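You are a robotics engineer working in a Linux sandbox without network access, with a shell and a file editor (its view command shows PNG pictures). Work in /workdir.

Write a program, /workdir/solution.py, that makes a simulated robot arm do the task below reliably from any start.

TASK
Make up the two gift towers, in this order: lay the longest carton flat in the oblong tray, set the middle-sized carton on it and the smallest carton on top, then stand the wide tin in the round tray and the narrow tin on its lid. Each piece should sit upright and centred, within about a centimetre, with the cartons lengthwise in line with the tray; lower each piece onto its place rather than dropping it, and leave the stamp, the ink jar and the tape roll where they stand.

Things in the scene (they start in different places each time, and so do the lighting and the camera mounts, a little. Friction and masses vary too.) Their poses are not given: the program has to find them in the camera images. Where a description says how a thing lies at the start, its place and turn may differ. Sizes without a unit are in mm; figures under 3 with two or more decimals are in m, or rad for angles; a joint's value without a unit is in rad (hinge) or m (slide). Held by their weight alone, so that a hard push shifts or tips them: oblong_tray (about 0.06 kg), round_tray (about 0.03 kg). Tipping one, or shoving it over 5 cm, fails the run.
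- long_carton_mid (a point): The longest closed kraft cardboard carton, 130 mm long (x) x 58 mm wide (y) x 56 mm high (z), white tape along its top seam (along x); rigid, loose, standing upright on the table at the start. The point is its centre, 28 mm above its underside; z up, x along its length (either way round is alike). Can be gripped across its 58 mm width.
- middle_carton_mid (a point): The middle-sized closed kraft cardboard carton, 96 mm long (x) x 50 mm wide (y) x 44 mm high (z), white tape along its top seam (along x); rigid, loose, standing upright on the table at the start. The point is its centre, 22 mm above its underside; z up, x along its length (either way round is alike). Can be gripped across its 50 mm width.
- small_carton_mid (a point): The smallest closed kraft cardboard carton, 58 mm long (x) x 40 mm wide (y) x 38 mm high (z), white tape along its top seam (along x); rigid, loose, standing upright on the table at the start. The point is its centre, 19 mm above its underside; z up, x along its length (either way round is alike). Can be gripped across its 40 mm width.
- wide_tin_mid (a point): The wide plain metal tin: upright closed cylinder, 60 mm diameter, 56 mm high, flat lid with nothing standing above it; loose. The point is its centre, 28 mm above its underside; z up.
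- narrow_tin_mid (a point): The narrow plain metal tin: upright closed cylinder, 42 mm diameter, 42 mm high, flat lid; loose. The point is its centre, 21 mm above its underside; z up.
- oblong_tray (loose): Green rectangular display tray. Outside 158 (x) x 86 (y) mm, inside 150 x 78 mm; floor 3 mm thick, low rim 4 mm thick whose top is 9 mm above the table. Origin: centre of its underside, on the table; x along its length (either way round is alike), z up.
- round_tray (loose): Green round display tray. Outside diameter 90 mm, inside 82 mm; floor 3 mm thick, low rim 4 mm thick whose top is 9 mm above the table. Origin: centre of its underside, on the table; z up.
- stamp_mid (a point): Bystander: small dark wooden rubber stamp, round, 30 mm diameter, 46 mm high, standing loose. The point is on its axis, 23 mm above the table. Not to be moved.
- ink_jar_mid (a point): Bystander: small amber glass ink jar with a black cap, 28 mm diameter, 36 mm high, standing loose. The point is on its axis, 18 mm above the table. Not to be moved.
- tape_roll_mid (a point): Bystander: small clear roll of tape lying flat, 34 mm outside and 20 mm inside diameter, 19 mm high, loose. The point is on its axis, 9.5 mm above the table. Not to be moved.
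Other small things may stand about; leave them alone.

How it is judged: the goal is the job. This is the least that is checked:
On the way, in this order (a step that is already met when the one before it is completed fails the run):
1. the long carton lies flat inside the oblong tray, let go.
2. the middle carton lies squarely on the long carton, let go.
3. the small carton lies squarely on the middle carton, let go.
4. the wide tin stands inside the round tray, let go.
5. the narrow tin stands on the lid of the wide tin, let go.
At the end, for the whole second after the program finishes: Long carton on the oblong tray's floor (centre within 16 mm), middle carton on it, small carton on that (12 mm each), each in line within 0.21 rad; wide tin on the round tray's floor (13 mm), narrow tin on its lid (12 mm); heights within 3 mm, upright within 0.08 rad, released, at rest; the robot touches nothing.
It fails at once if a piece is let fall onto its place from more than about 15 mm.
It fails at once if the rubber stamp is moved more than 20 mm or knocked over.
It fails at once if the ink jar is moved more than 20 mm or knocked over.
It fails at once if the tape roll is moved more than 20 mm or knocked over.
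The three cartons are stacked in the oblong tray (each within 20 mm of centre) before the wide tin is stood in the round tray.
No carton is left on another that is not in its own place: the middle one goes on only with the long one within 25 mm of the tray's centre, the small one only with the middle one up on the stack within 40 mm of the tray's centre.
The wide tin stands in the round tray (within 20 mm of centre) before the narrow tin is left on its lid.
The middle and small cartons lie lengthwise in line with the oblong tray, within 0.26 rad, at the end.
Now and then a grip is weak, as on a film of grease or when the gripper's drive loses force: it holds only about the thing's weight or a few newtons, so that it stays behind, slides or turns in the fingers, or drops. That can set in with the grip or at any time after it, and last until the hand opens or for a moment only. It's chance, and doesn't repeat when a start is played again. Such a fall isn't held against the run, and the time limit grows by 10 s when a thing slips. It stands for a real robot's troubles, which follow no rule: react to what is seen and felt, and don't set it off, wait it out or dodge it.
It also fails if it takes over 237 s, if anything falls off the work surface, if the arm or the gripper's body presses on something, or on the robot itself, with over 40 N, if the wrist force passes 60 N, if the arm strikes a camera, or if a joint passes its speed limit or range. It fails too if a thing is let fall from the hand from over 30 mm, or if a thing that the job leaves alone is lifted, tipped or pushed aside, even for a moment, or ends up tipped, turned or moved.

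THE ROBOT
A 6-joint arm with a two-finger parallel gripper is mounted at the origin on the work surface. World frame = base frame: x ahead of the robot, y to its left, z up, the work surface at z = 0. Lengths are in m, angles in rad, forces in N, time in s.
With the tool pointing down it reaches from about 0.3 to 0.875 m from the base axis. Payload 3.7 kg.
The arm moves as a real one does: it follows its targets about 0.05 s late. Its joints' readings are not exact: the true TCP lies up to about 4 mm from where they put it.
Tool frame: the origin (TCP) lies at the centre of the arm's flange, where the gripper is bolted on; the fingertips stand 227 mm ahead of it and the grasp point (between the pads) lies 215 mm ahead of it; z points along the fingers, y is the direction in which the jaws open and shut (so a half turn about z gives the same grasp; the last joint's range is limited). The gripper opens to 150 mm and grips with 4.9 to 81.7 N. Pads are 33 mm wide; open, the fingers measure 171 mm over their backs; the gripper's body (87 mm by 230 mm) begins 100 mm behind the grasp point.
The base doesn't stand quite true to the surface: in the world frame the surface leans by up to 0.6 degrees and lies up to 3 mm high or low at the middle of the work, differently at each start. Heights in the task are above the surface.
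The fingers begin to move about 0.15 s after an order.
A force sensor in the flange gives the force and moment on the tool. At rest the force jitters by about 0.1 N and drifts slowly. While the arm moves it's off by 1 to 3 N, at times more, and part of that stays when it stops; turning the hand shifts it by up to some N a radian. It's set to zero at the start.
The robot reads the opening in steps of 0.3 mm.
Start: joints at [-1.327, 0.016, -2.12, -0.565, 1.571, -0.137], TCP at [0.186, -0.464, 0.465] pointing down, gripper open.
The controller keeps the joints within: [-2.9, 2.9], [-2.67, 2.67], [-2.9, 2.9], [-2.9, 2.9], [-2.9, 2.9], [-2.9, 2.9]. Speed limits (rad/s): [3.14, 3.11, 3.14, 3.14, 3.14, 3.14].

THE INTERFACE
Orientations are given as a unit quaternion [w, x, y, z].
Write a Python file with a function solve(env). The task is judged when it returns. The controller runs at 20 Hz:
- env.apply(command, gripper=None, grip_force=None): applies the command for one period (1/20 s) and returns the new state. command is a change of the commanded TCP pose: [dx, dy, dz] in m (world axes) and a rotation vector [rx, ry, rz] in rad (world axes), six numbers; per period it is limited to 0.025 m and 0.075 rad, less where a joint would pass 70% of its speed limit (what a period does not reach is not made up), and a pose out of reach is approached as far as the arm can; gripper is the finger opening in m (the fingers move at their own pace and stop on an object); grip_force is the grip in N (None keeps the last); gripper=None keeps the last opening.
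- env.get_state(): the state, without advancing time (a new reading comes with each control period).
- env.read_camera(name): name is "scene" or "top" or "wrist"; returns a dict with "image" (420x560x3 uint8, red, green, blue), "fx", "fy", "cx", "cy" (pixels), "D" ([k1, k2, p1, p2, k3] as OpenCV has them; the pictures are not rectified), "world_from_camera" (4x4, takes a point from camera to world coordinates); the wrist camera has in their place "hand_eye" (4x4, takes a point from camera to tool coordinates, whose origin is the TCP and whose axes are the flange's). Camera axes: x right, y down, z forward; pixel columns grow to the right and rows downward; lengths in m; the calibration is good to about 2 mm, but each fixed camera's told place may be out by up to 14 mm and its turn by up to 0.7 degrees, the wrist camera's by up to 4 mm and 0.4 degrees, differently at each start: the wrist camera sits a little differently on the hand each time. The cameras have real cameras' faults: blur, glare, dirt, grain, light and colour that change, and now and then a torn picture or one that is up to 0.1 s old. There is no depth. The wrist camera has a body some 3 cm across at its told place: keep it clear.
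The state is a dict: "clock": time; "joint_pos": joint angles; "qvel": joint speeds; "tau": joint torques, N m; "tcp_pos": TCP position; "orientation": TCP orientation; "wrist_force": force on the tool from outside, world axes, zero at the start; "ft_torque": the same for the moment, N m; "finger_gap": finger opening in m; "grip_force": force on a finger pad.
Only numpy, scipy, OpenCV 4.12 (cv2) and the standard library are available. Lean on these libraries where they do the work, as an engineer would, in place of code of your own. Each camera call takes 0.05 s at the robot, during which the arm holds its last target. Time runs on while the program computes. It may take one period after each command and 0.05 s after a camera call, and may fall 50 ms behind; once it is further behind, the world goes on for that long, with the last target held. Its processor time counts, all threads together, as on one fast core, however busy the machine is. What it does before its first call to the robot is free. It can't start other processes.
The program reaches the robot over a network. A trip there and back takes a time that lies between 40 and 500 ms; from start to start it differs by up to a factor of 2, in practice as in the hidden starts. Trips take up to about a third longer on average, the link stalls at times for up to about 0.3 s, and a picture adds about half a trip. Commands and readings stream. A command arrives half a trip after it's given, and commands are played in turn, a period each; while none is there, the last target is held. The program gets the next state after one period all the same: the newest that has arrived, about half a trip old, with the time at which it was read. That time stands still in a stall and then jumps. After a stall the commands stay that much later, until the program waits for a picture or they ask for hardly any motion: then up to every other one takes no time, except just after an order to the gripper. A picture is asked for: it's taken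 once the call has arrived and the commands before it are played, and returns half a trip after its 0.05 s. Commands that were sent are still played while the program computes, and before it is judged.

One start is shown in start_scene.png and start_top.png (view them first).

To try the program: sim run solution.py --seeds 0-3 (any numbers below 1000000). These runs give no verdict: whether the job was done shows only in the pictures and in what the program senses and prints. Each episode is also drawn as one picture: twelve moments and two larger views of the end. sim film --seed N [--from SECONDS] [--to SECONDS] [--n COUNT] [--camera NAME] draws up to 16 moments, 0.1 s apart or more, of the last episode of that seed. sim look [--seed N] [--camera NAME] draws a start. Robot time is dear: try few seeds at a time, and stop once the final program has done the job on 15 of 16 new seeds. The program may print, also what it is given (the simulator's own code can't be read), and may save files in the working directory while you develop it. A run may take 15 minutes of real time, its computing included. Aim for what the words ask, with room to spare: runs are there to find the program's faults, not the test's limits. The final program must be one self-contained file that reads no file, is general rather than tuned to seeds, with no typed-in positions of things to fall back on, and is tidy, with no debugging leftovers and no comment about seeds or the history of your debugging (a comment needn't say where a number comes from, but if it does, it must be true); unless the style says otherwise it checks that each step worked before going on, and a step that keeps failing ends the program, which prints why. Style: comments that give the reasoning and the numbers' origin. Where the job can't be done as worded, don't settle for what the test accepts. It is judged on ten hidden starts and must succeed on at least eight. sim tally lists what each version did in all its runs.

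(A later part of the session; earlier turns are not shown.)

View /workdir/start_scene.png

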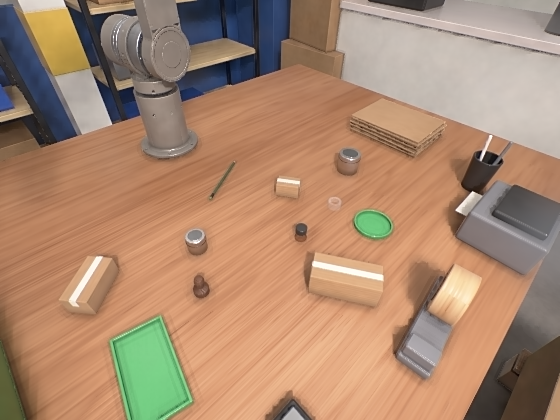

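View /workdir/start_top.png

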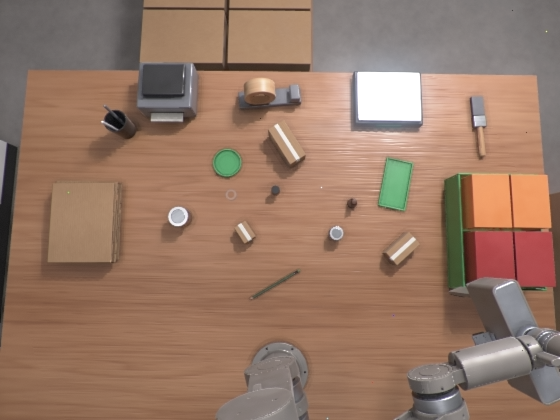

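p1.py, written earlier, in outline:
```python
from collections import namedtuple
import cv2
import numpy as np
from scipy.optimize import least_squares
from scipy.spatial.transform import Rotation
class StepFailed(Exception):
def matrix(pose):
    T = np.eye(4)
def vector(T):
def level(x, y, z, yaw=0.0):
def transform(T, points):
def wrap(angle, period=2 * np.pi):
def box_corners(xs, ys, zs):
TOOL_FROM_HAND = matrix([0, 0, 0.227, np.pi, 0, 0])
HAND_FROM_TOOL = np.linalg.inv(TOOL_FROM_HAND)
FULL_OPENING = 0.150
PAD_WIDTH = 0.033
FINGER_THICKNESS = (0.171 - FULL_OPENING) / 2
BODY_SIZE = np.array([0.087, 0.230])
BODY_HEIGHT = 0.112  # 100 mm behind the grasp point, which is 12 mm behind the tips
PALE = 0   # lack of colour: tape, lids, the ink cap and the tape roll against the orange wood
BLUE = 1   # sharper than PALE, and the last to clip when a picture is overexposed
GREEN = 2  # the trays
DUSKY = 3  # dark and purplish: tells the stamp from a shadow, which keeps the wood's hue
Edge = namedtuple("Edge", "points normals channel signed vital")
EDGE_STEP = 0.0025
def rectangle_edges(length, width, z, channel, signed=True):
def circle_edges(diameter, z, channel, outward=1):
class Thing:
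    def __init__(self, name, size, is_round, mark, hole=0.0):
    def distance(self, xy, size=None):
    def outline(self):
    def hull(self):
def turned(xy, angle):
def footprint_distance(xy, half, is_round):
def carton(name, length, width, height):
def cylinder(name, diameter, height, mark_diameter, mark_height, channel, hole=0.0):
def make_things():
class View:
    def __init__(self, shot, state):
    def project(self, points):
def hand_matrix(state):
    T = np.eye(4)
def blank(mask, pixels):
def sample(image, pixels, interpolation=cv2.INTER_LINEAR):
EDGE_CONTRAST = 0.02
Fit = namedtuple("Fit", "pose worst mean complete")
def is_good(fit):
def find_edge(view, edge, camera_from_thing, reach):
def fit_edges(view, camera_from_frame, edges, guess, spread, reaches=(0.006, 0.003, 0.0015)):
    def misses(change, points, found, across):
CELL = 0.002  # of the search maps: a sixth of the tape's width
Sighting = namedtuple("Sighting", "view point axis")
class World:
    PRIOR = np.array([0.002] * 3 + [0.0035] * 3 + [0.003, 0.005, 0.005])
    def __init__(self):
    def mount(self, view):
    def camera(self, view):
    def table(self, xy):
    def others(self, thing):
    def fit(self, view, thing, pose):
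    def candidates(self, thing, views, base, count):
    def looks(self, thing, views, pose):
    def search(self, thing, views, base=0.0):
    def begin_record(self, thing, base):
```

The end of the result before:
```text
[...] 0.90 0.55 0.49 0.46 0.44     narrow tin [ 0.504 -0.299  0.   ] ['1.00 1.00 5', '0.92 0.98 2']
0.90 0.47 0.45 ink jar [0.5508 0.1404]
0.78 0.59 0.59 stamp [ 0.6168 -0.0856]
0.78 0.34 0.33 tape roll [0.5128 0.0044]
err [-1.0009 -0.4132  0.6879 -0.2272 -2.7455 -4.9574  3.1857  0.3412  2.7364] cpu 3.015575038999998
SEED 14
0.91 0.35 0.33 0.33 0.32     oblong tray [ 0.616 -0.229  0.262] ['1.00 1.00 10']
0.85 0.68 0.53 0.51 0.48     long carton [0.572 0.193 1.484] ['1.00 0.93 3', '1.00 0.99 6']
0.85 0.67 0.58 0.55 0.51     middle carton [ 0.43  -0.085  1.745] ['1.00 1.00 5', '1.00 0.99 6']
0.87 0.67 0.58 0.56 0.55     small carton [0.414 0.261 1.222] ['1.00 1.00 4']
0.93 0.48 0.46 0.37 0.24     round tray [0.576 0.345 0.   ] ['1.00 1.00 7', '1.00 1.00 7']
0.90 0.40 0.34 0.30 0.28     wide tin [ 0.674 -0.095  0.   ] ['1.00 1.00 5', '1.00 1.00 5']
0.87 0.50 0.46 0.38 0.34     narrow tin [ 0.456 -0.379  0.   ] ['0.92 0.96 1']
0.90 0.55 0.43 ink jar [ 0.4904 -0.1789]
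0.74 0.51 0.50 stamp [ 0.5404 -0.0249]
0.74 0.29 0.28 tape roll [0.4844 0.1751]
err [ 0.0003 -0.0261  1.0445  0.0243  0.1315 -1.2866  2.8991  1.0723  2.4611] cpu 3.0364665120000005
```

```bash
cd /workdir; sed -i "/if DEBUG: print('%.2f'%score/d" p1.py; cat p1.py p2.py devtail.py > dev.py; sim run dev.py --seeds 2
```

```text
seed 2: ran (185.92 s, 7.08 s of it while the program computed)
  peaks (forces smoothed over 0.04 s; joint_speed as a share of its limit): {'wrist_N': 12.47, 'joint_speed': 0.43}
  printed:
        oblong tray [0.561 0.342 2.88 ] ['1.00 1.00 6']
        long carton [ 0.589 -0.078  0.349] ['1.00 1.00 1', '1.00 1.00 3', '1.00 1.00 -1', '1.00 0.99 1']
        middle carton [ 0.315 -0.366  0.   ] ['1.00 0.99 -6']
        small carton [0.501 0.1   2.967] ['1.00 1.00 1', '1.00 1.00 3']
        round tray [ 0.685 -0.222  0.   ] ['1.00 1.00 -0', '1.00 1.00 1', '1.00 1.00 5']
        wide tin [0.459 0.024 0.   ] ['0.83 0.90 -2', '0.94 0.99 0', '0.83 0.92 -1']
        narrow tin [0.447 0.26  0.   ] ['0.92 0.98 -1', '0.92 0.98 -2', '0.92 0.96 -2', '0.85 0.96 -2']
      20.7 s  found everything
    [-0.329 -2.211 -0.026  2.474 -1.27  -5.878  0.04   1.846  1.554] [('oblong tray', array([ 0.562,  0.345, -0.286])), ('long carton', array([ 0.592, -0.078,  0.321])), ('middle carton', array([ 0.32 , -0.367,  0.043])), ('small carton', array([ 0.505,  0.102, -0.19 ])), ('round tray', array([ 0.689, -0.221,  0.006])), ('wide tin', array([0.461, 0.023, 0.006])), ('narrow tin', array([0.449, 0.263, 0.006])), ('ink jar', array([0.469, 0.17 , 0.   ])), ('stamp', array([ 0.535, -0.214,  0.   ])), ('tape roll', array([0.543, 0.002, 0.   ]))]
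      inspect oblong tray [-0.659 -0.404  3.584  0.     0.     0.454] (1.0, 1.0, True)
      grip long carton Grip(pose=array([ 0.592, -0.078,  0.012,  0.   ,  0.   ,  0.321]), width=0.058, opening=0.076, place_yaw=-0.28522650834185337) 0.008 0.014711985793193157
      inspect long carton [-0.188  0.71  -0.76   0.     0.     0.971] (1.0, 0.6045150501672241, True)
        long carton [ 0.589 -0.078  0.349] []
        long carton [ 0.651 -0.056  0.349] []
        long carton [ 0.527 -0.096  0.262] []
        long carton [ 0.635 -0.184  2.094] []
        long carton [ 0.709 -0.156  1.833] []
      inspect long carton [-0.477  0.511 -1.484  0.     0.    -0.424] (1.0, 0.9921613712374582, True)
      grip long carton Grip(pose=array([ 0.592, -0.077,  0.012,  0.   ,  0.   ,  0.321]), width=0.058, opening=0.076, place_yaw=-0.28522650834185337) 0.008 0.014712348931258324
      in hand long carton [-2.681 -0.803  2.281  0.    82.384 14.41 ] (1.0, 0.6541806020066889, False) 19.997889697551727 0.057949999999999995
      in hand long carton [-2.236 -0.731  1.678  0.    74.747 13.992] (1.0, 0.6716833890746933, False) 19.998152554035187 0.057949999999999995
      in hand long carton [-2.924 -0.693  1.468  0.    34.477  6.913] (1.0, 0.6739130434782609, False) 19.99752849340439 0.057949999999999995
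    True
      5.8   5.4   5.0   4.6   4.2   3.8   3.4   3.0   2.6   2.2   1.8   1.4   1.0   0.6   0.2  -0.2  -0.2  -0.2  -0.2  -0.2  -0.2  -0.2  -0.2
      5.9   5.9   5.9   5.9   5.9   5.9   6.1   6.3   5.7   4.7   4.1   3.7   3.4   2.8   2.3   2.2   2.2   2.1   2.1   2.1   2.1   2.1   2.1
     -0.2   0.0  -0.0  -0.0  -0.0  -0.4  -0.3  -0.5   0.2  -0.4  -0.4  -0.5  -0.4  -0.3   1.0   3.4   2.7   6.5   7.5  10.3  11.6  11.3  11.3
      inspect long carton [1.078 0.524 0.207 0.    0.    0.875] (1.0, 0.821383779264214, True)
      53.5 s  long carton off [1.062 0.533 0.131 0.    0.    0.875]
      grip middle carton Grip(pose=array([ 0.319, -0.366,  0.011,  0.   ,  0.   ,  0.043]), width=0.05, opening=0.068, place_yaw=-0.2852192256143685) 0.008 0.014266008031259957
      inspect middle carton [ 1.812 -0.187  0.105  0.     0.     0.882] (1.0, 0.7947368421052632, True)
      grip middle carton Grip(pose=array([ 0.321, -0.366,  0.01 ,  0.   ,  0.   ,  0.044]), width=0.05, opening=0.068, place_yaw=-0.2852192256143685) 0.008 0.014267263584865908
      in hand middle carton [-5.124 -0.181 -2.487  0.    42.317 10.6  ] (1.0, 0.8875, False) 19.99883383512497 0.050019999999999995
      in hand middle carton [-5.32  -0.188 -2.365  0.    46.13  10.819] (1.0, 0.875, False) 19.998491406440735 0.050019999999999995
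      in hand middle carton [-3.206 -0.15  -2.879  0.    16.568  5.885] (1.0, 0.5399999999999999, False) 19.99818742275238 0.050019999999999995
      in hand middle carton [-3.183 -0.154 -2.834  0.    16.346  5.906] (1.0, 0.5399999999999999, False) 19.9983349442482 0.050019999999999995
    True
      5.8   5.4   5.0   4.6   4.2   3.8   3.4   3.0   2.6   2.2   1.8   1.4   1.0   0.6   0.6   0.6   0.6   0.6   0.6   0.6   0.6
      5.3   5.4   5.9   6.0   6.1   6.2   6.4   6.5   5.6   4.8   4.1   3.5   3.3   3.0   3.0   3.0   3.0   2.9   2.9   2.9   2.9
     -0.0   0.2   0.5   0.6   0.7   0.5   0.4   0.5  -0.1   0.4   0.5   0.5   0.4   3.0   3.2   6.2   8.2  10.0  11.4  11.2  11.2
      inspect middle carton [ 0.257  0.907 -0.155  0.     0.     0.799] (1.0, 0.6365131578947368, True)
        middle carton [0.562 0.346 2.88 ] []
        middle carton [0.61  0.33  2.793] []
        middle carton [0.516 0.36  2.88 ] []
        middle carton [0.528 0.448 0.   ] []
        middle carton [0.572 0.298 2.88 ] []
      inspect middle carton [0.092 0.69  5.183 0.    0.    4.058] (1.0, 0.774671052631579, True)
      81.3 s  middle carton off [-0.764  0.857  0.423  0.     0.     4.044]
      grip small carton Grip(pose=array([ 0.505,  0.102,  0.013,  0.   ,  0.   , -0.19 ]), width=0.04, opening=0.057999999999999996, place_yaw=-0.28499862590499425) 0.008 0.014772369468652931
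      inspect small carton [-1.056  0.479 -3.502  0.     0.    -1.75 ] (1.0, 0.9421875, True)
      grip small carton Grip(pose=array([ 0.505,  0.102,  0.013,  0.   ,  0.   , -0.19 ]), width=0.04, opening=0.057999999999999996, place_yaw=-0.28499862590499425) 0.008 0.01477153332529731
      in hand small carton [-0.886 -0.537  1.107  0.    10.867  4.042] (1.0, 0.9476495726495727, True) 19.974167346954346 0.039955
      in hand small carton [-0.806 -0.524  1.008  0.     8.522  3.793] (1.0, 0.9604700854700855, True) 19.973436892032623 0.039955
      in hand small carton [-1.891 -0.468  0.329  0.    29.33   6.341] (1.0, 0.8931623931623932, True) 19.973415434360504 0.039955
    True
      5.8   5.4   5.0   4.6   4.2   3.8   3.4   3.0   2.6   2.2   1.8   1.4   1.0   0.6   0.2  -0.2  -0.6  -1.0  -1.2  -1.2  -1.2  -1.2  -1.2  -1.2  -1.2
      5.3   5.6   5.9   6.0   6.3   6.5   6.6   6.0   5.4   4.9   4.2   3.8   3.3   2.8   2.5   2.1   1.7   1.5   1.5   1.5   1.5   1.5   1.5   1.5   1.5
      0.2   0.3  -0.0  -0.0  -0.4  -0.5  -0.7  -0.6  -0.8  -0.1  -0.4  -0.5  -0.5  -0.7  -0.2  -0.2  -0.6   1.4   4.2   6.0   6.2   8.0  11.3  11.7  11.7
      inspect small carton [ 2.219 -0.304 12.053  0.     0.     1.457] (0.9565217391304348, 0.6381114130434783, True)
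        small carton [0.561 0.347 2.88 ] []
        small carton [0.601 0.333 2.793] []
        small carton [0.553 0.315 2.793] []
        small carton [0.591 0.305 2.88 ] []
        small carton [0.555 0.437 0.   ] []
      inspect small carton [1.27  0.475 2.185 0.    0.    0.233] (1.0, 0.7359375, True)
     103.0 s  small carton off [0.93  0.536 0.266 0.    0.    0.223]
      inspect round tray [-0.974  0.519 -1.796  0.     0.     0.   ] (1.0, 1.0, True)
      grip wide tin Grip(pose=array([0.461, 0.023, 0.012, 0.   , 0.   , 0.006]), width=0.06, opening=0.078, place_yaw=-0.25541936959942557) 0.008 0.015901227618437003
      inspect wide tin [-0.845  0.475 -2.649  0.     0.     0.   ] (0.7777777777777778, 0.9444444444444444, True)
      grip wide tin Grip(pose=array([0.461, 0.024, 0.012, 0.   , 0.   , 0.006]), width=0.06, opening=0.078, place_yaw=-0.25541936959942557) 0.008 0.015900849477312688
      in hand wide tin [-1.229 -0.427 -2.597  0.    -9.374  0.   ] (1.0, 1.0, False) 19.99749720096588 0.05978
      in hand wide tin [-1.28  -0.397 -2.673  0.    -8.814  0.   ] (1.0, 1.0, False) 19.995760023593903 0.05978
      in hand wide tin [-2.007 -0.311 -3.11   0.    -0.282  0.   ] (1.0, 1.0, True) 19.995881617069244 0.05978
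    True
      5.8   5.4   5.0   4.6   4.2   3.8   3.4   3.0   2.6   2.2   1.8   1.4   1.0   0.6   0.2  -0.2  -0.6  -1.0  -1.4  -1.8  -2.2  -2.6  -2.6  -2.6  -2.6  -2.6  -2.6  -2.6  -2.6
      6.2   6.2   6.2   6.2   6.2   6.2   5.7   5.1   4.6   4.3   4.0   3.6   3.1   2.8   2.4   1.9   1.8   0.9   0.6   0.3   0.1   0.1   0.0   0.0   0.0   0.0   0.0   0.0   0.0
      0.1  -0.1   0.0   0.1   0.3   0.3   0.0  -0.2  -0.4  -0.5  -0.1  -0.5  -0.3   0.3   0.3   0.1  -0.2  -0.4  -0.6  -0.4   1.8   3.2   4.8   7.7   9.8  11.2  12.1  11.7  11.7
      inspect wide tin [ 1.347 -1.159 -0.729  0.     0.     0.   ] (0.7222222222222222, 0.9027777777777778, True)
     128.8 s  wide tin off [ 1.493 -1.245 -0.072  0.     0.     0.002]
      grip narrow tin Grip(pose=array([0.449, 0.263, 0.014, 0.   , 0.   , 0.53 ]), width=0.042, opening=0.06, place_yaw=-0.25544536401874984) 0.008 0.015943775744772737
      inspect narrow tin [-1.677 -0.474 -5.97   0.     0.     0.   ] (0.7692307692307693, 0.9423076923076923, True)
      grip narrow tin Grip(pose=array([0.448, 0.263, 0.013, 0.   , 0.   , 0.53 ]), width=0.042, opening=0.06, place_yaw=-0.25544536401874984) 0.008 0.01594373747960242
      in hand narrow tin [ -0.727  -0.304  -2.668   0.    -29.115   0.   ] (1.0, 1.0, True) 19.998700618743896 0.041479999999999996
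      in hand narrow tin [ -0.444  -0.313  -2.604   0.    -34.45    0.   ] (1.0, 1.0, True) 19.99800145626068 0.041479999999999996
      in hand narrow tin [ -2.346   0.028  -4.761   0.    -10.745   0.   ] (1.0, 1.0, True) 19.998125731945038 0.041479999999999996
    True
      5.8   5.4   5.0   4.6   4.2   3.8   3.4   3.0   2.6   2.2   1.8   1.4   1.0   0.6   0.2  -0.2  -0.6  -1.0  -1.4  -1.8  -2.2  -2.6  -3.0  -3.2  -3.2  -3.2  -3.2  -3.2  -3.2  -3.2
      5.2   5.4   5.7   5.9   6.0   6.2   6.4   6.4   6.0   5.1   4.3   3.7   3.3   2.8   2.3   1.8   1.4   1.0   0.6   0.3  -0.5  -0.6  -0.6  -0.6  -0.6  -0.6  -0.6  -0.6  -0.6  -0.6
     -0.0  -0.1  -0.3  -0.7  -0.4  -0.9  -0.5  -0.4  -0.8  -0.8  -0.9  -0.8  -1.4  -0.6  -1.0  -1.0  -1.1  -0.9  -0.8  -0.9   0.3   1.3   1.6   6.9   7.6   8.0   8.0   9.9  10.4  10.4
      inspect narrow tin [ 0.029 -0.411 -5.559  0.     0.     0.   ] (0.23076923076923078, 0.5576923076923077, True)
        narrow tin [ 0.69  -0.221  0.   ] []
        narrow tin [ 0.714 -0.217  0.   ] []
        narrow tin [ 0.694 -0.241  0.   ] []
        narrow tin [ 0.78  -0.253  0.   ] []
        narrow tin [ 0.718 -0.245  0.   ] []
      inspect narrow tin [15.515 -2.931 57.235  0.     0.     0.   ] (0.8461538461538461, 0.9230769230769231, True)
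        narrow tin [ 0.69  -0.221  0.   ] []
        narrow tin [ 0.7   -0.241  0.   ] []
        narrow tin [ 0.714 -0.213  0.   ] []
        narrow tin [ 0.582 -0.211  0.   ] []
        narrow tin [ 0.776 -0.247  0.   ] []
      grip narrow tin Grip(pose=array([ 0.69 , -0.222,  0.071,  0.   ,  0.   , -0.255]), width=0.042, opening=0.06, place_yaw=-0.2553532349147496) 0.008 0.015889144663744022
      inspect narrow tin [-0.602  0.242 -7.547  0.     0.     0.   ] (0.46153846153846156, 0.7692307692307693, True)
        narrow tin [ 0.69  -0.221  0.   ] []
        narrow tin [ 0.782 -0.253  0.   ] []
        narrow tin [ 0.722 -0.253  0.   ] []
        narrow tin [ 0.712 -0.215  0.   ] []
        narrow tin [ 0.694 -0.241  0.   ] []
      inspect narrow tin [15.533 -2.939 57.397  0.     0.     0.   ] (0.8461538461538461, 0.9230769230769231, True)
        narrow tin [ 0.69  -0.221  0.   ] []
        narrow tin [ 0.7   -0.241  0.   ] []
        narrow tin [ 0.714 -0.213  0.   ] []
        narrow tin [ 0.582 -0.211  0.   ] []
        narrow tin [ 0.776 -0.247  0.   ] []
     158.4 s  narrow tin: it is not where it was
        narrow tin [ 0.774 -0.243  0.   ] []
        narrow tin [0.828 0.069 0.   ] []
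        narrow tin [ 0.84  -0.043  0.   ] []
        narrow tin [0.852 0.011 0.   ] []
        narrow tin [ 0.58  -0.517  0.   ] []
        narrow tin [ 0.692 -0.223  0.   ] []
        narrow tin [ 0.682 -0.205  0.   ] []
        narrow tin [ 0.826 -0.013  0.   ] []
        narrow tin [ 0.822 -0.053  0.   ] []
        narrow tin [0.808 0.045 0.   ] []
        narrow tin [0.387 0.495 0.   ] []
        narrow tin [0.331 0.491 0.   ] []
        narrow tin [0.543 0.497 0.   ] []
        narrow tin [0.357 0.493 0.   ] []
        narrow tin [0.495 0.495 0.   ] []
        narrow tin [ 0.693 -0.223  0.   ] []
        narrow tin [0.335 0.471 0.   ] []
        narrow tin [ 0.321 -0.293  0.   ] []
        narrow tin [0.541 0.475 0.   ] []
        narrow tin [0.357 0.471 0.   ] []
     184.1 s  stopping: the narrow tin is nowhere to be seen standing upright
    saved data/run_50047.pkl
seed 2 drawn, picture: /workdir/pics/film_10_2.png
1 run
```

```bash
cd /workdir; cat > shots.py <<'E'
import pickle,sys,cv2,numpy as np
sh,st=pickle.load(open(sys.argv[1],'rb'))
idx=[int(i) for i in sys.argv[2].split(',')] if len(sys.argv)>2 else range(9,min(len(sh),45))
ims=[]
for i in idx:
    im=sh[i][0]['image'][...,::-1].copy(); cv2.putText(im,'%d %.1f'%(i,sh[i][1]['clock']),(5,25),0,.8,(255,0,0),2); ims.append(im)
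n=3 if len(ims)<=12 else 6
while len(ims)%n: ims.append(ims[0]*0)
m=np.vstack([np.hstack(ims[i:i+n]) for i in range(0,len(ims),n)])
if n>3: m=cv2.resize(m,None,fx=.58,fy=.58,interpolation=cv2.INTER_AREA)
cv2.imwrite('m0.png',m)
E
python3 shots.py data/run_50047.pkl
```

View /workdir/m0.png

View /workdir/pics/film_10_2.png

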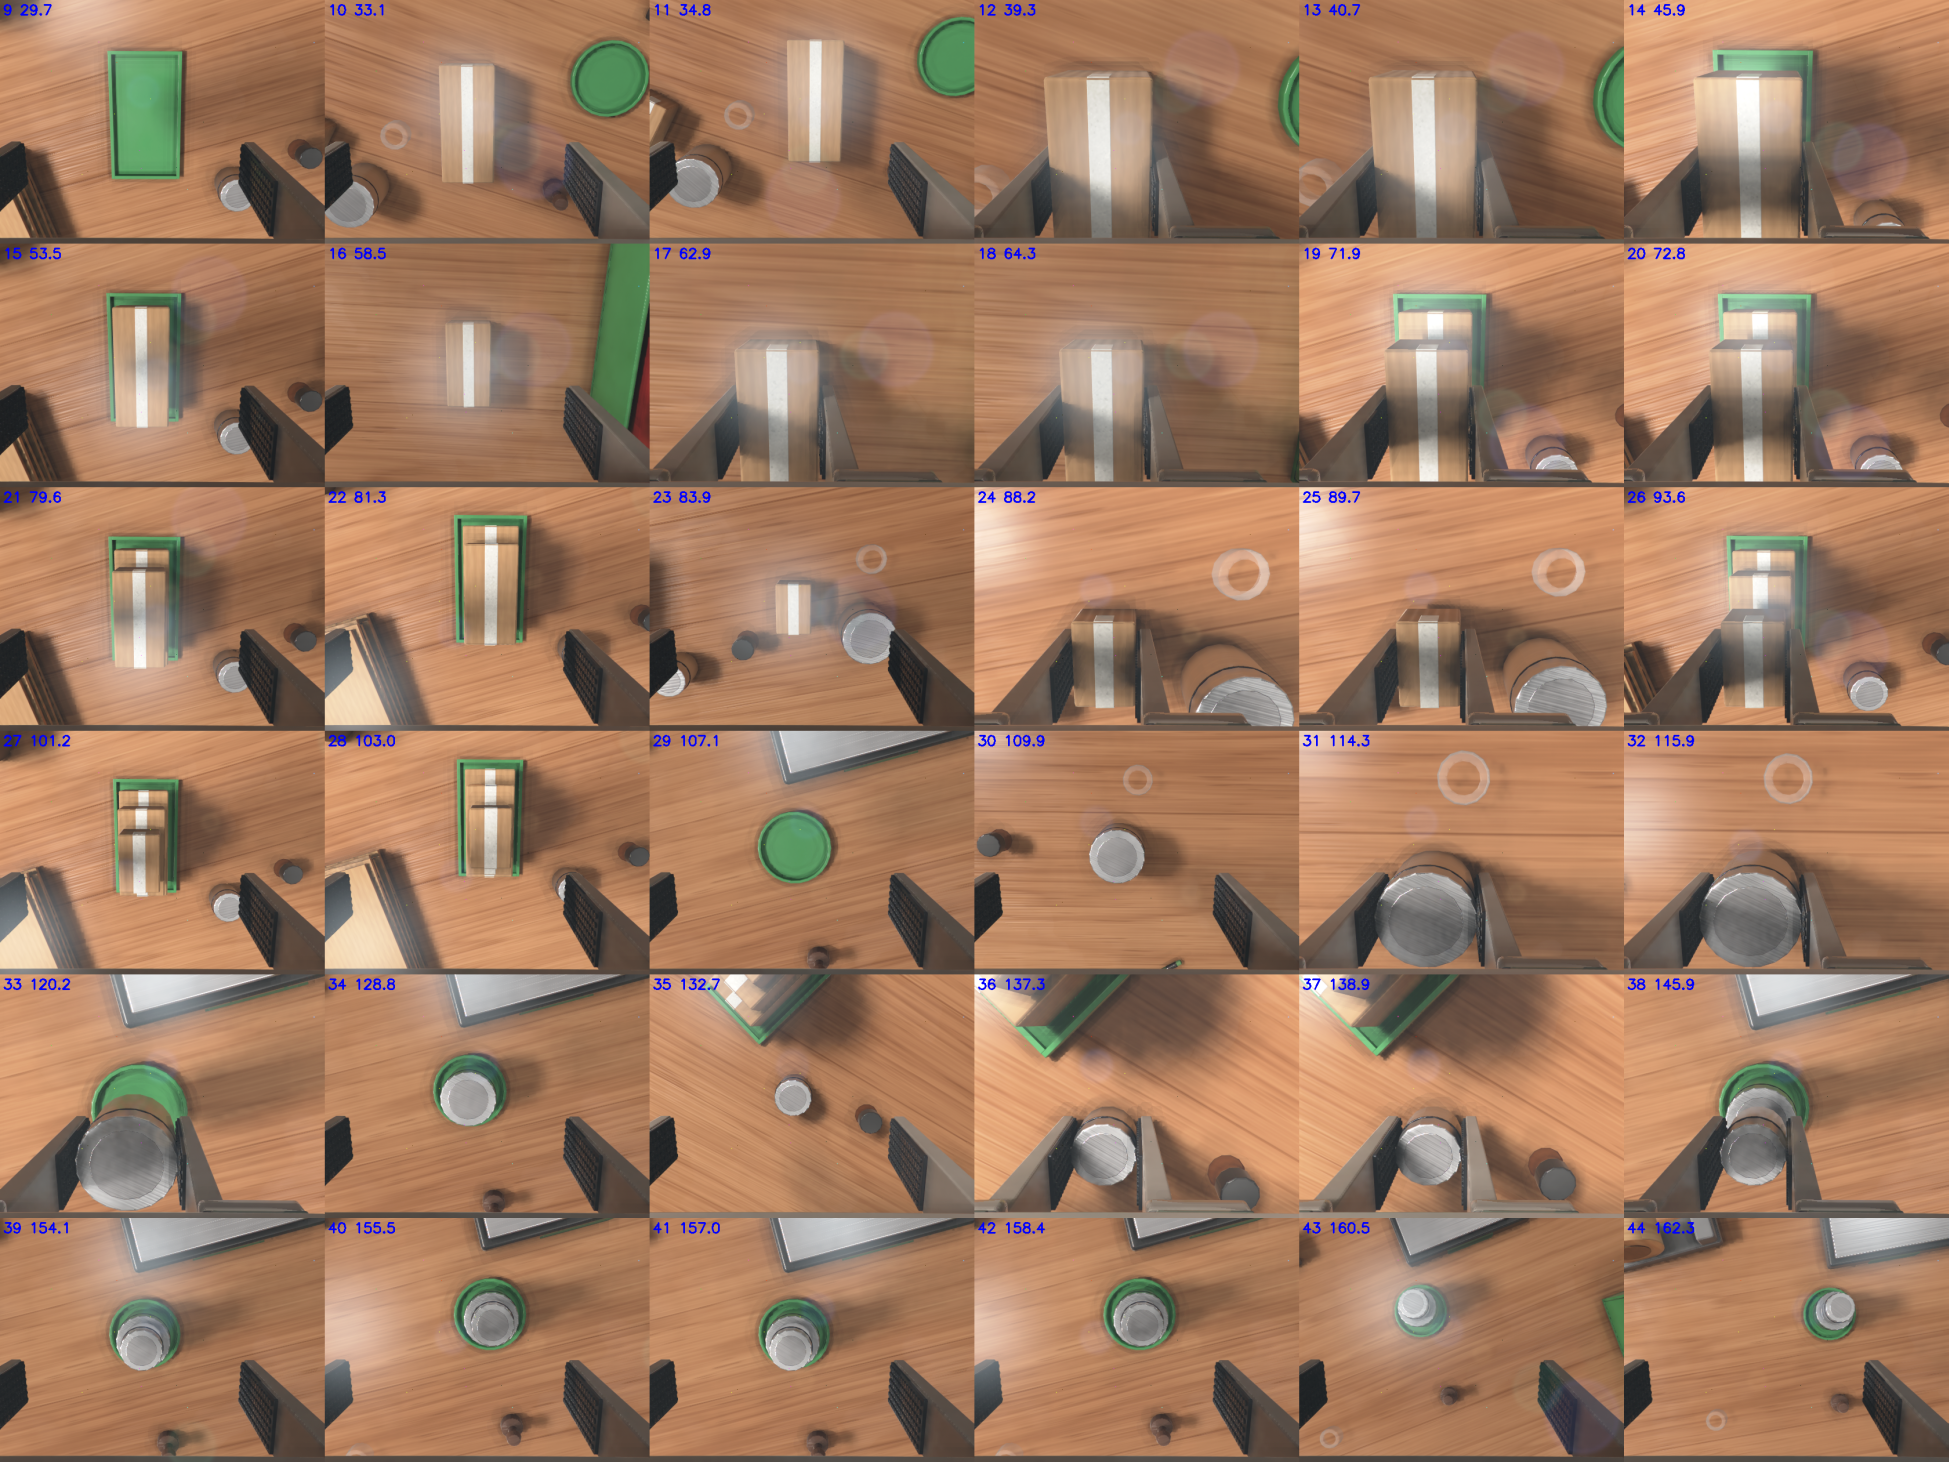

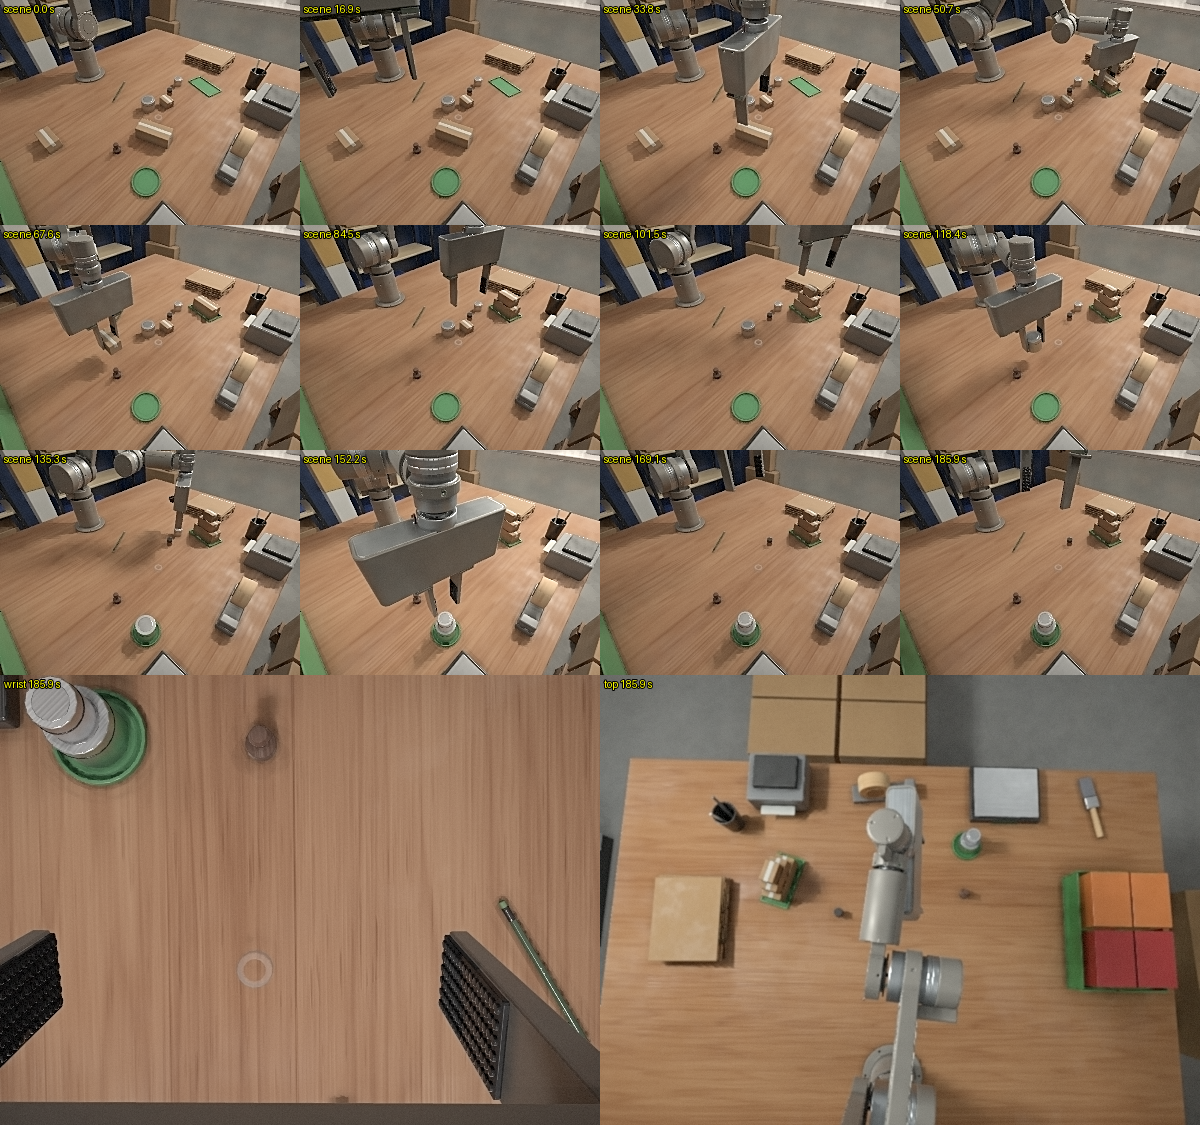

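```bash
cd /workdir; python3 shots.py data/run_50047.pkl 10,12,17,19,21,27,38,39,40; python3 -c "
import pickle,cv2,numpy as np
sh,st=pickle.load(open('data/run_50047.pkl','rb'))
cv2.imwrite('m1.png',np.hstack([cv2.resize(sh[i][0]['image'][y:y+160,x:x+160,::-1],None,fx=4,fy=4,interpolation=cv2.INTER_CUBIC) for i,x,y in [(39,170,130),(40,210,90),(44,200,80)]]))"
```

View /workdir/m0.png

View /workdir/m1.png

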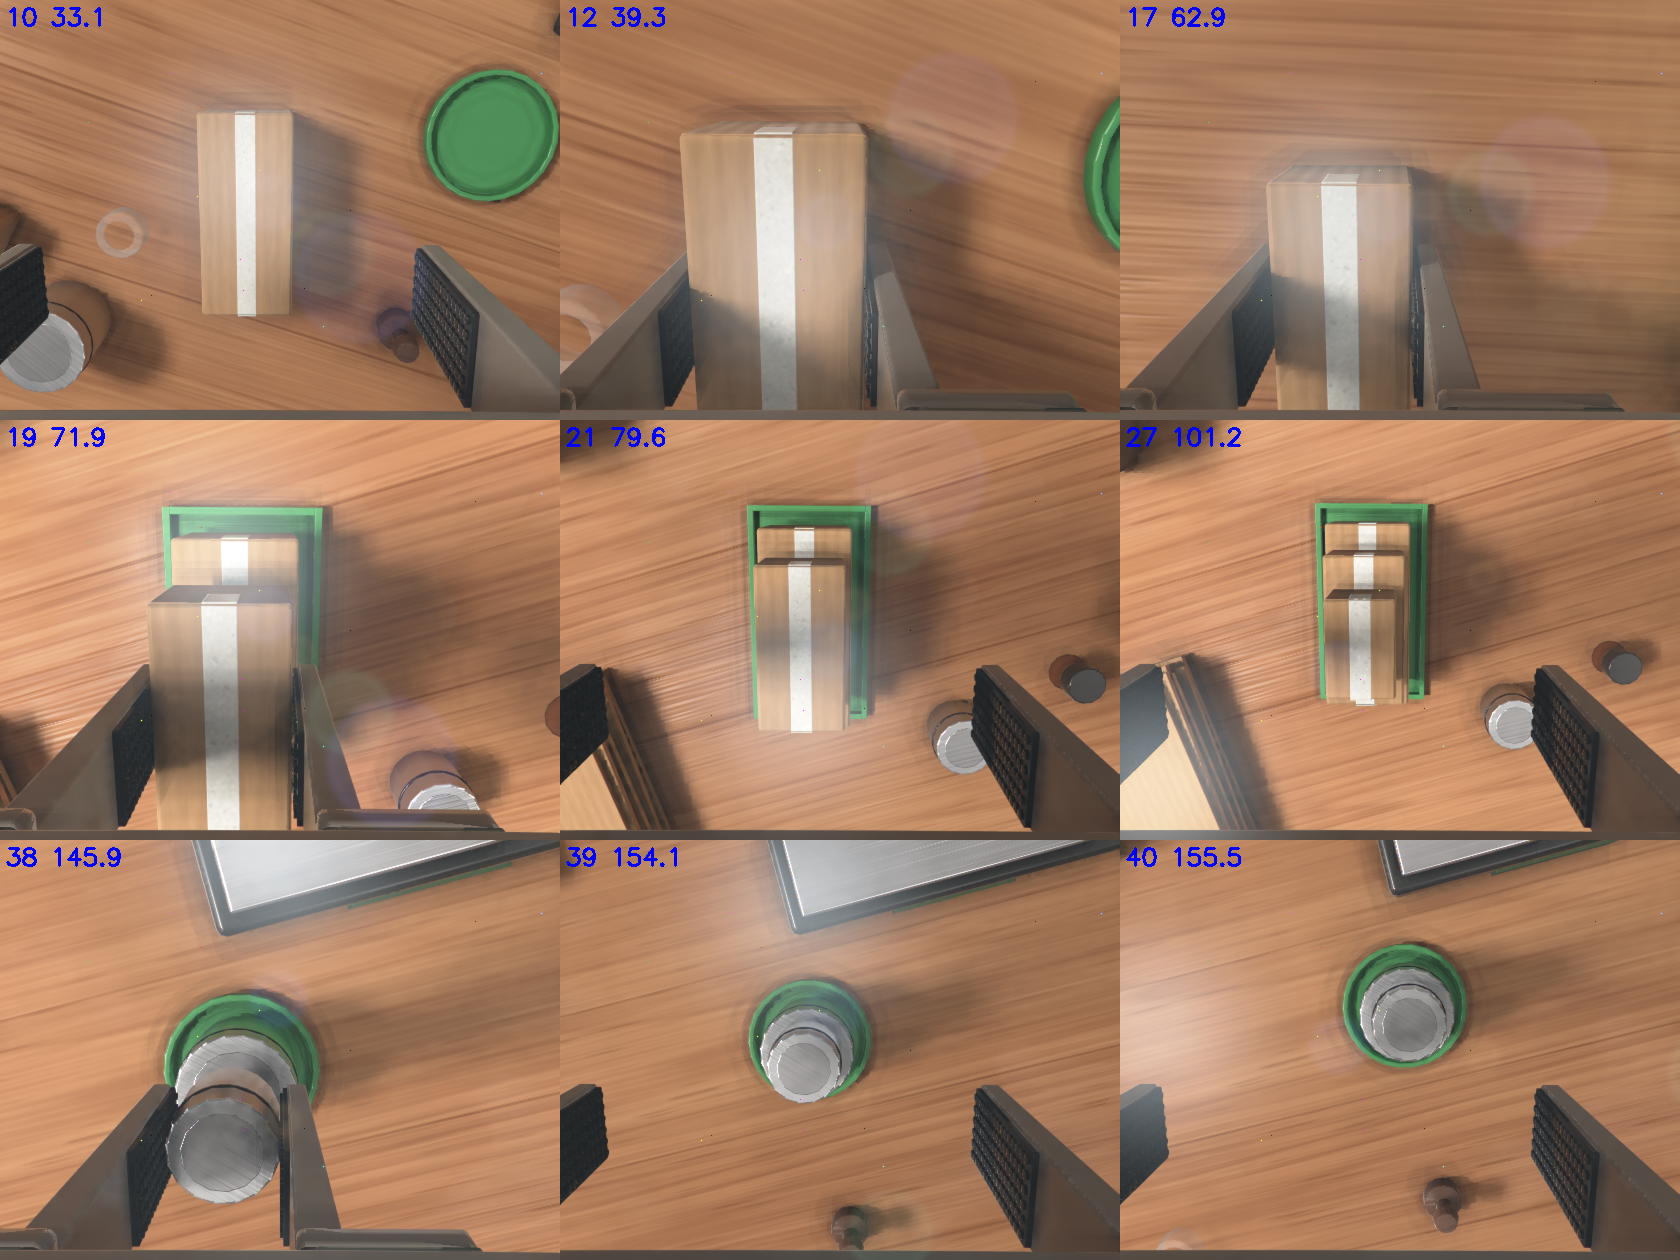

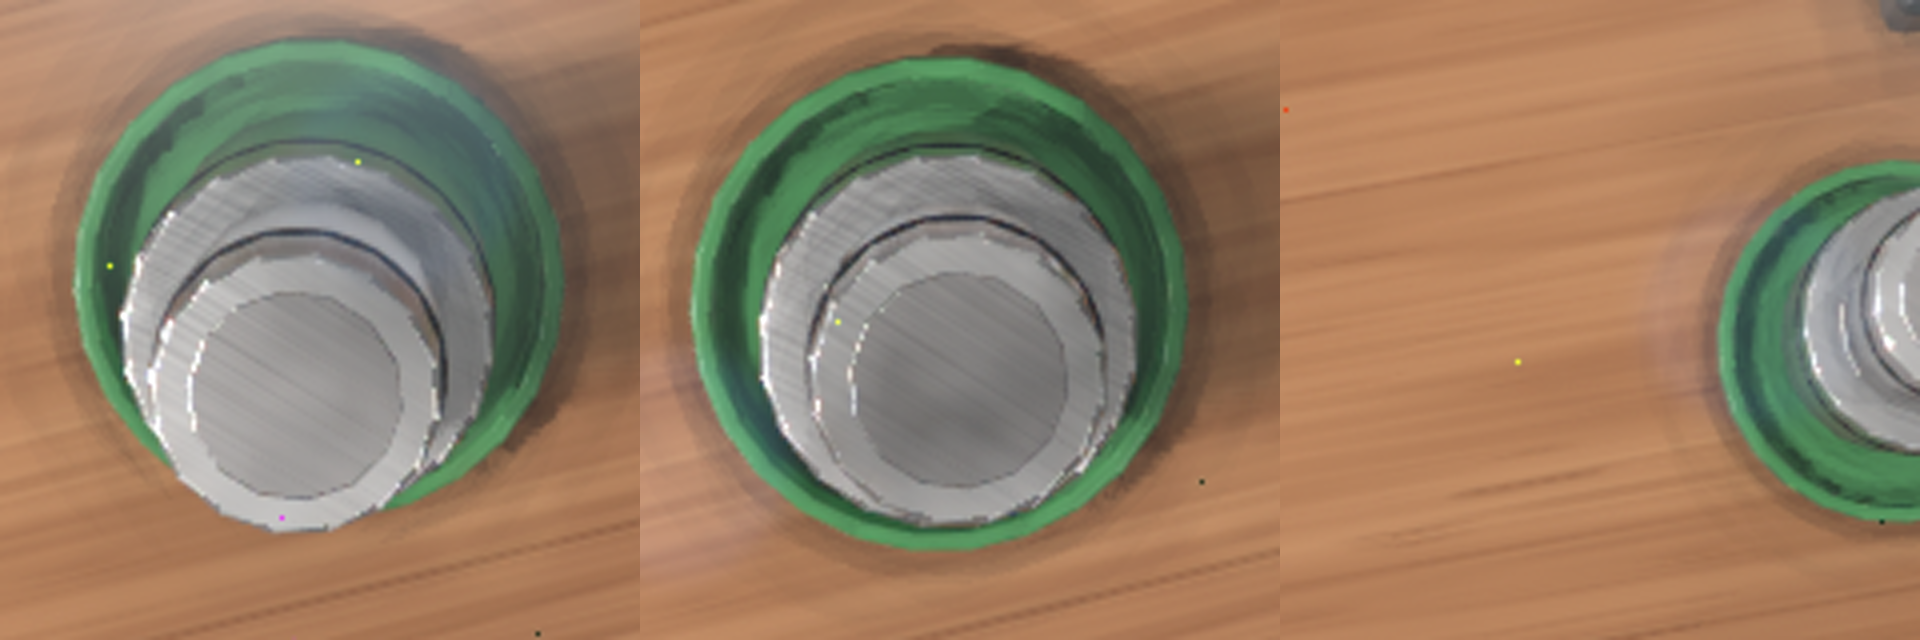

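```bash
cd /workdir; cat > dbg.py <<'E'
import pickle,sys
from p1 import *
np.set_printoptions(precision=2,suppress=True,linewidth=170)
sh,st=pickle.load(open('data/run_50047.pkl','rb'))
w=World(); ME=matrix(np.array([-0.329,-2.211,-0.026,2.474,-1.27,-5.878])*1e-3)
ims=[]
for i,k in [(12,1),(14,1),(17,2),(19,2),(24,3),(26,3)]:
    v=View(*sh[i]); t=w.towers[0][k]; C=np.linalg.inv(v.mount@ME)
    g=level(0,0,-.012)
    f=fit_edges(v,C,t.edges,g,np.array([.005,.002,.005,0,.1,.02])); print((f.pose-g)*1e3,f[1:])
    im=cv2.resize(cv2.undistort(sh[i][0]['image'],v.K,sh[i][0]['D'])[100:,90:340,::-1],None,fx=2.5,fy=2.5,interpolation=cv2.INTER_CUBIC)
    P=lambda p:tuple(np.round((p-[90,100]+.5)*2.5-.5).astype(int).tolist())
    for e in t.edges:
        for p in v.project(transform(C@matrix(g),e.points)): cv2.circle(im,P(p),1,(255,0,0),-1)
        pts,fo,ac,s=find_edge(v,e,C@matrix(f.pose),.0015)
        for p,ss in zip(fo,s): cv2.circle(im,P(p),1,(0,255,0) if ss else (0,0,255),-1)
    ims.append(im)
cv2.imwrite('m0.png',np.vstack([np.hstack(ims[:3]),np.hstack(ims[3:])]))
E
python3 dbg.py
```

View /workdir/m0.png

```text
[-2.93 -0.58  1.95  0.   79.85 14.05] (np.float64(1.0), np.float64(0.6541806020066889), False)
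[-3.34 -0.49  1.27  0.   35.01  7.1 ] (np.float64(1.0), np.float64(0.6739130434782609), False)
[-5.17 -0.08 -2.59  0.   41.38 10.19] (np.float64(1.0), np.float64(0.8875), False)
[-3.26 -0.05 -2.97  0.   15.87  5.55] (np.float64(1.0), np.float64(0.5399999999999999), False)
[-1.04 -0.44  0.98  0.    9.58  3.66] (np.float64(1.0), np.float64(0.9476495726495727), True)
[-2.04 -0.37  0.21  0.   28.17  6.07] (np.float64(1.0), np.float64(0.8931623931623932), True)
```

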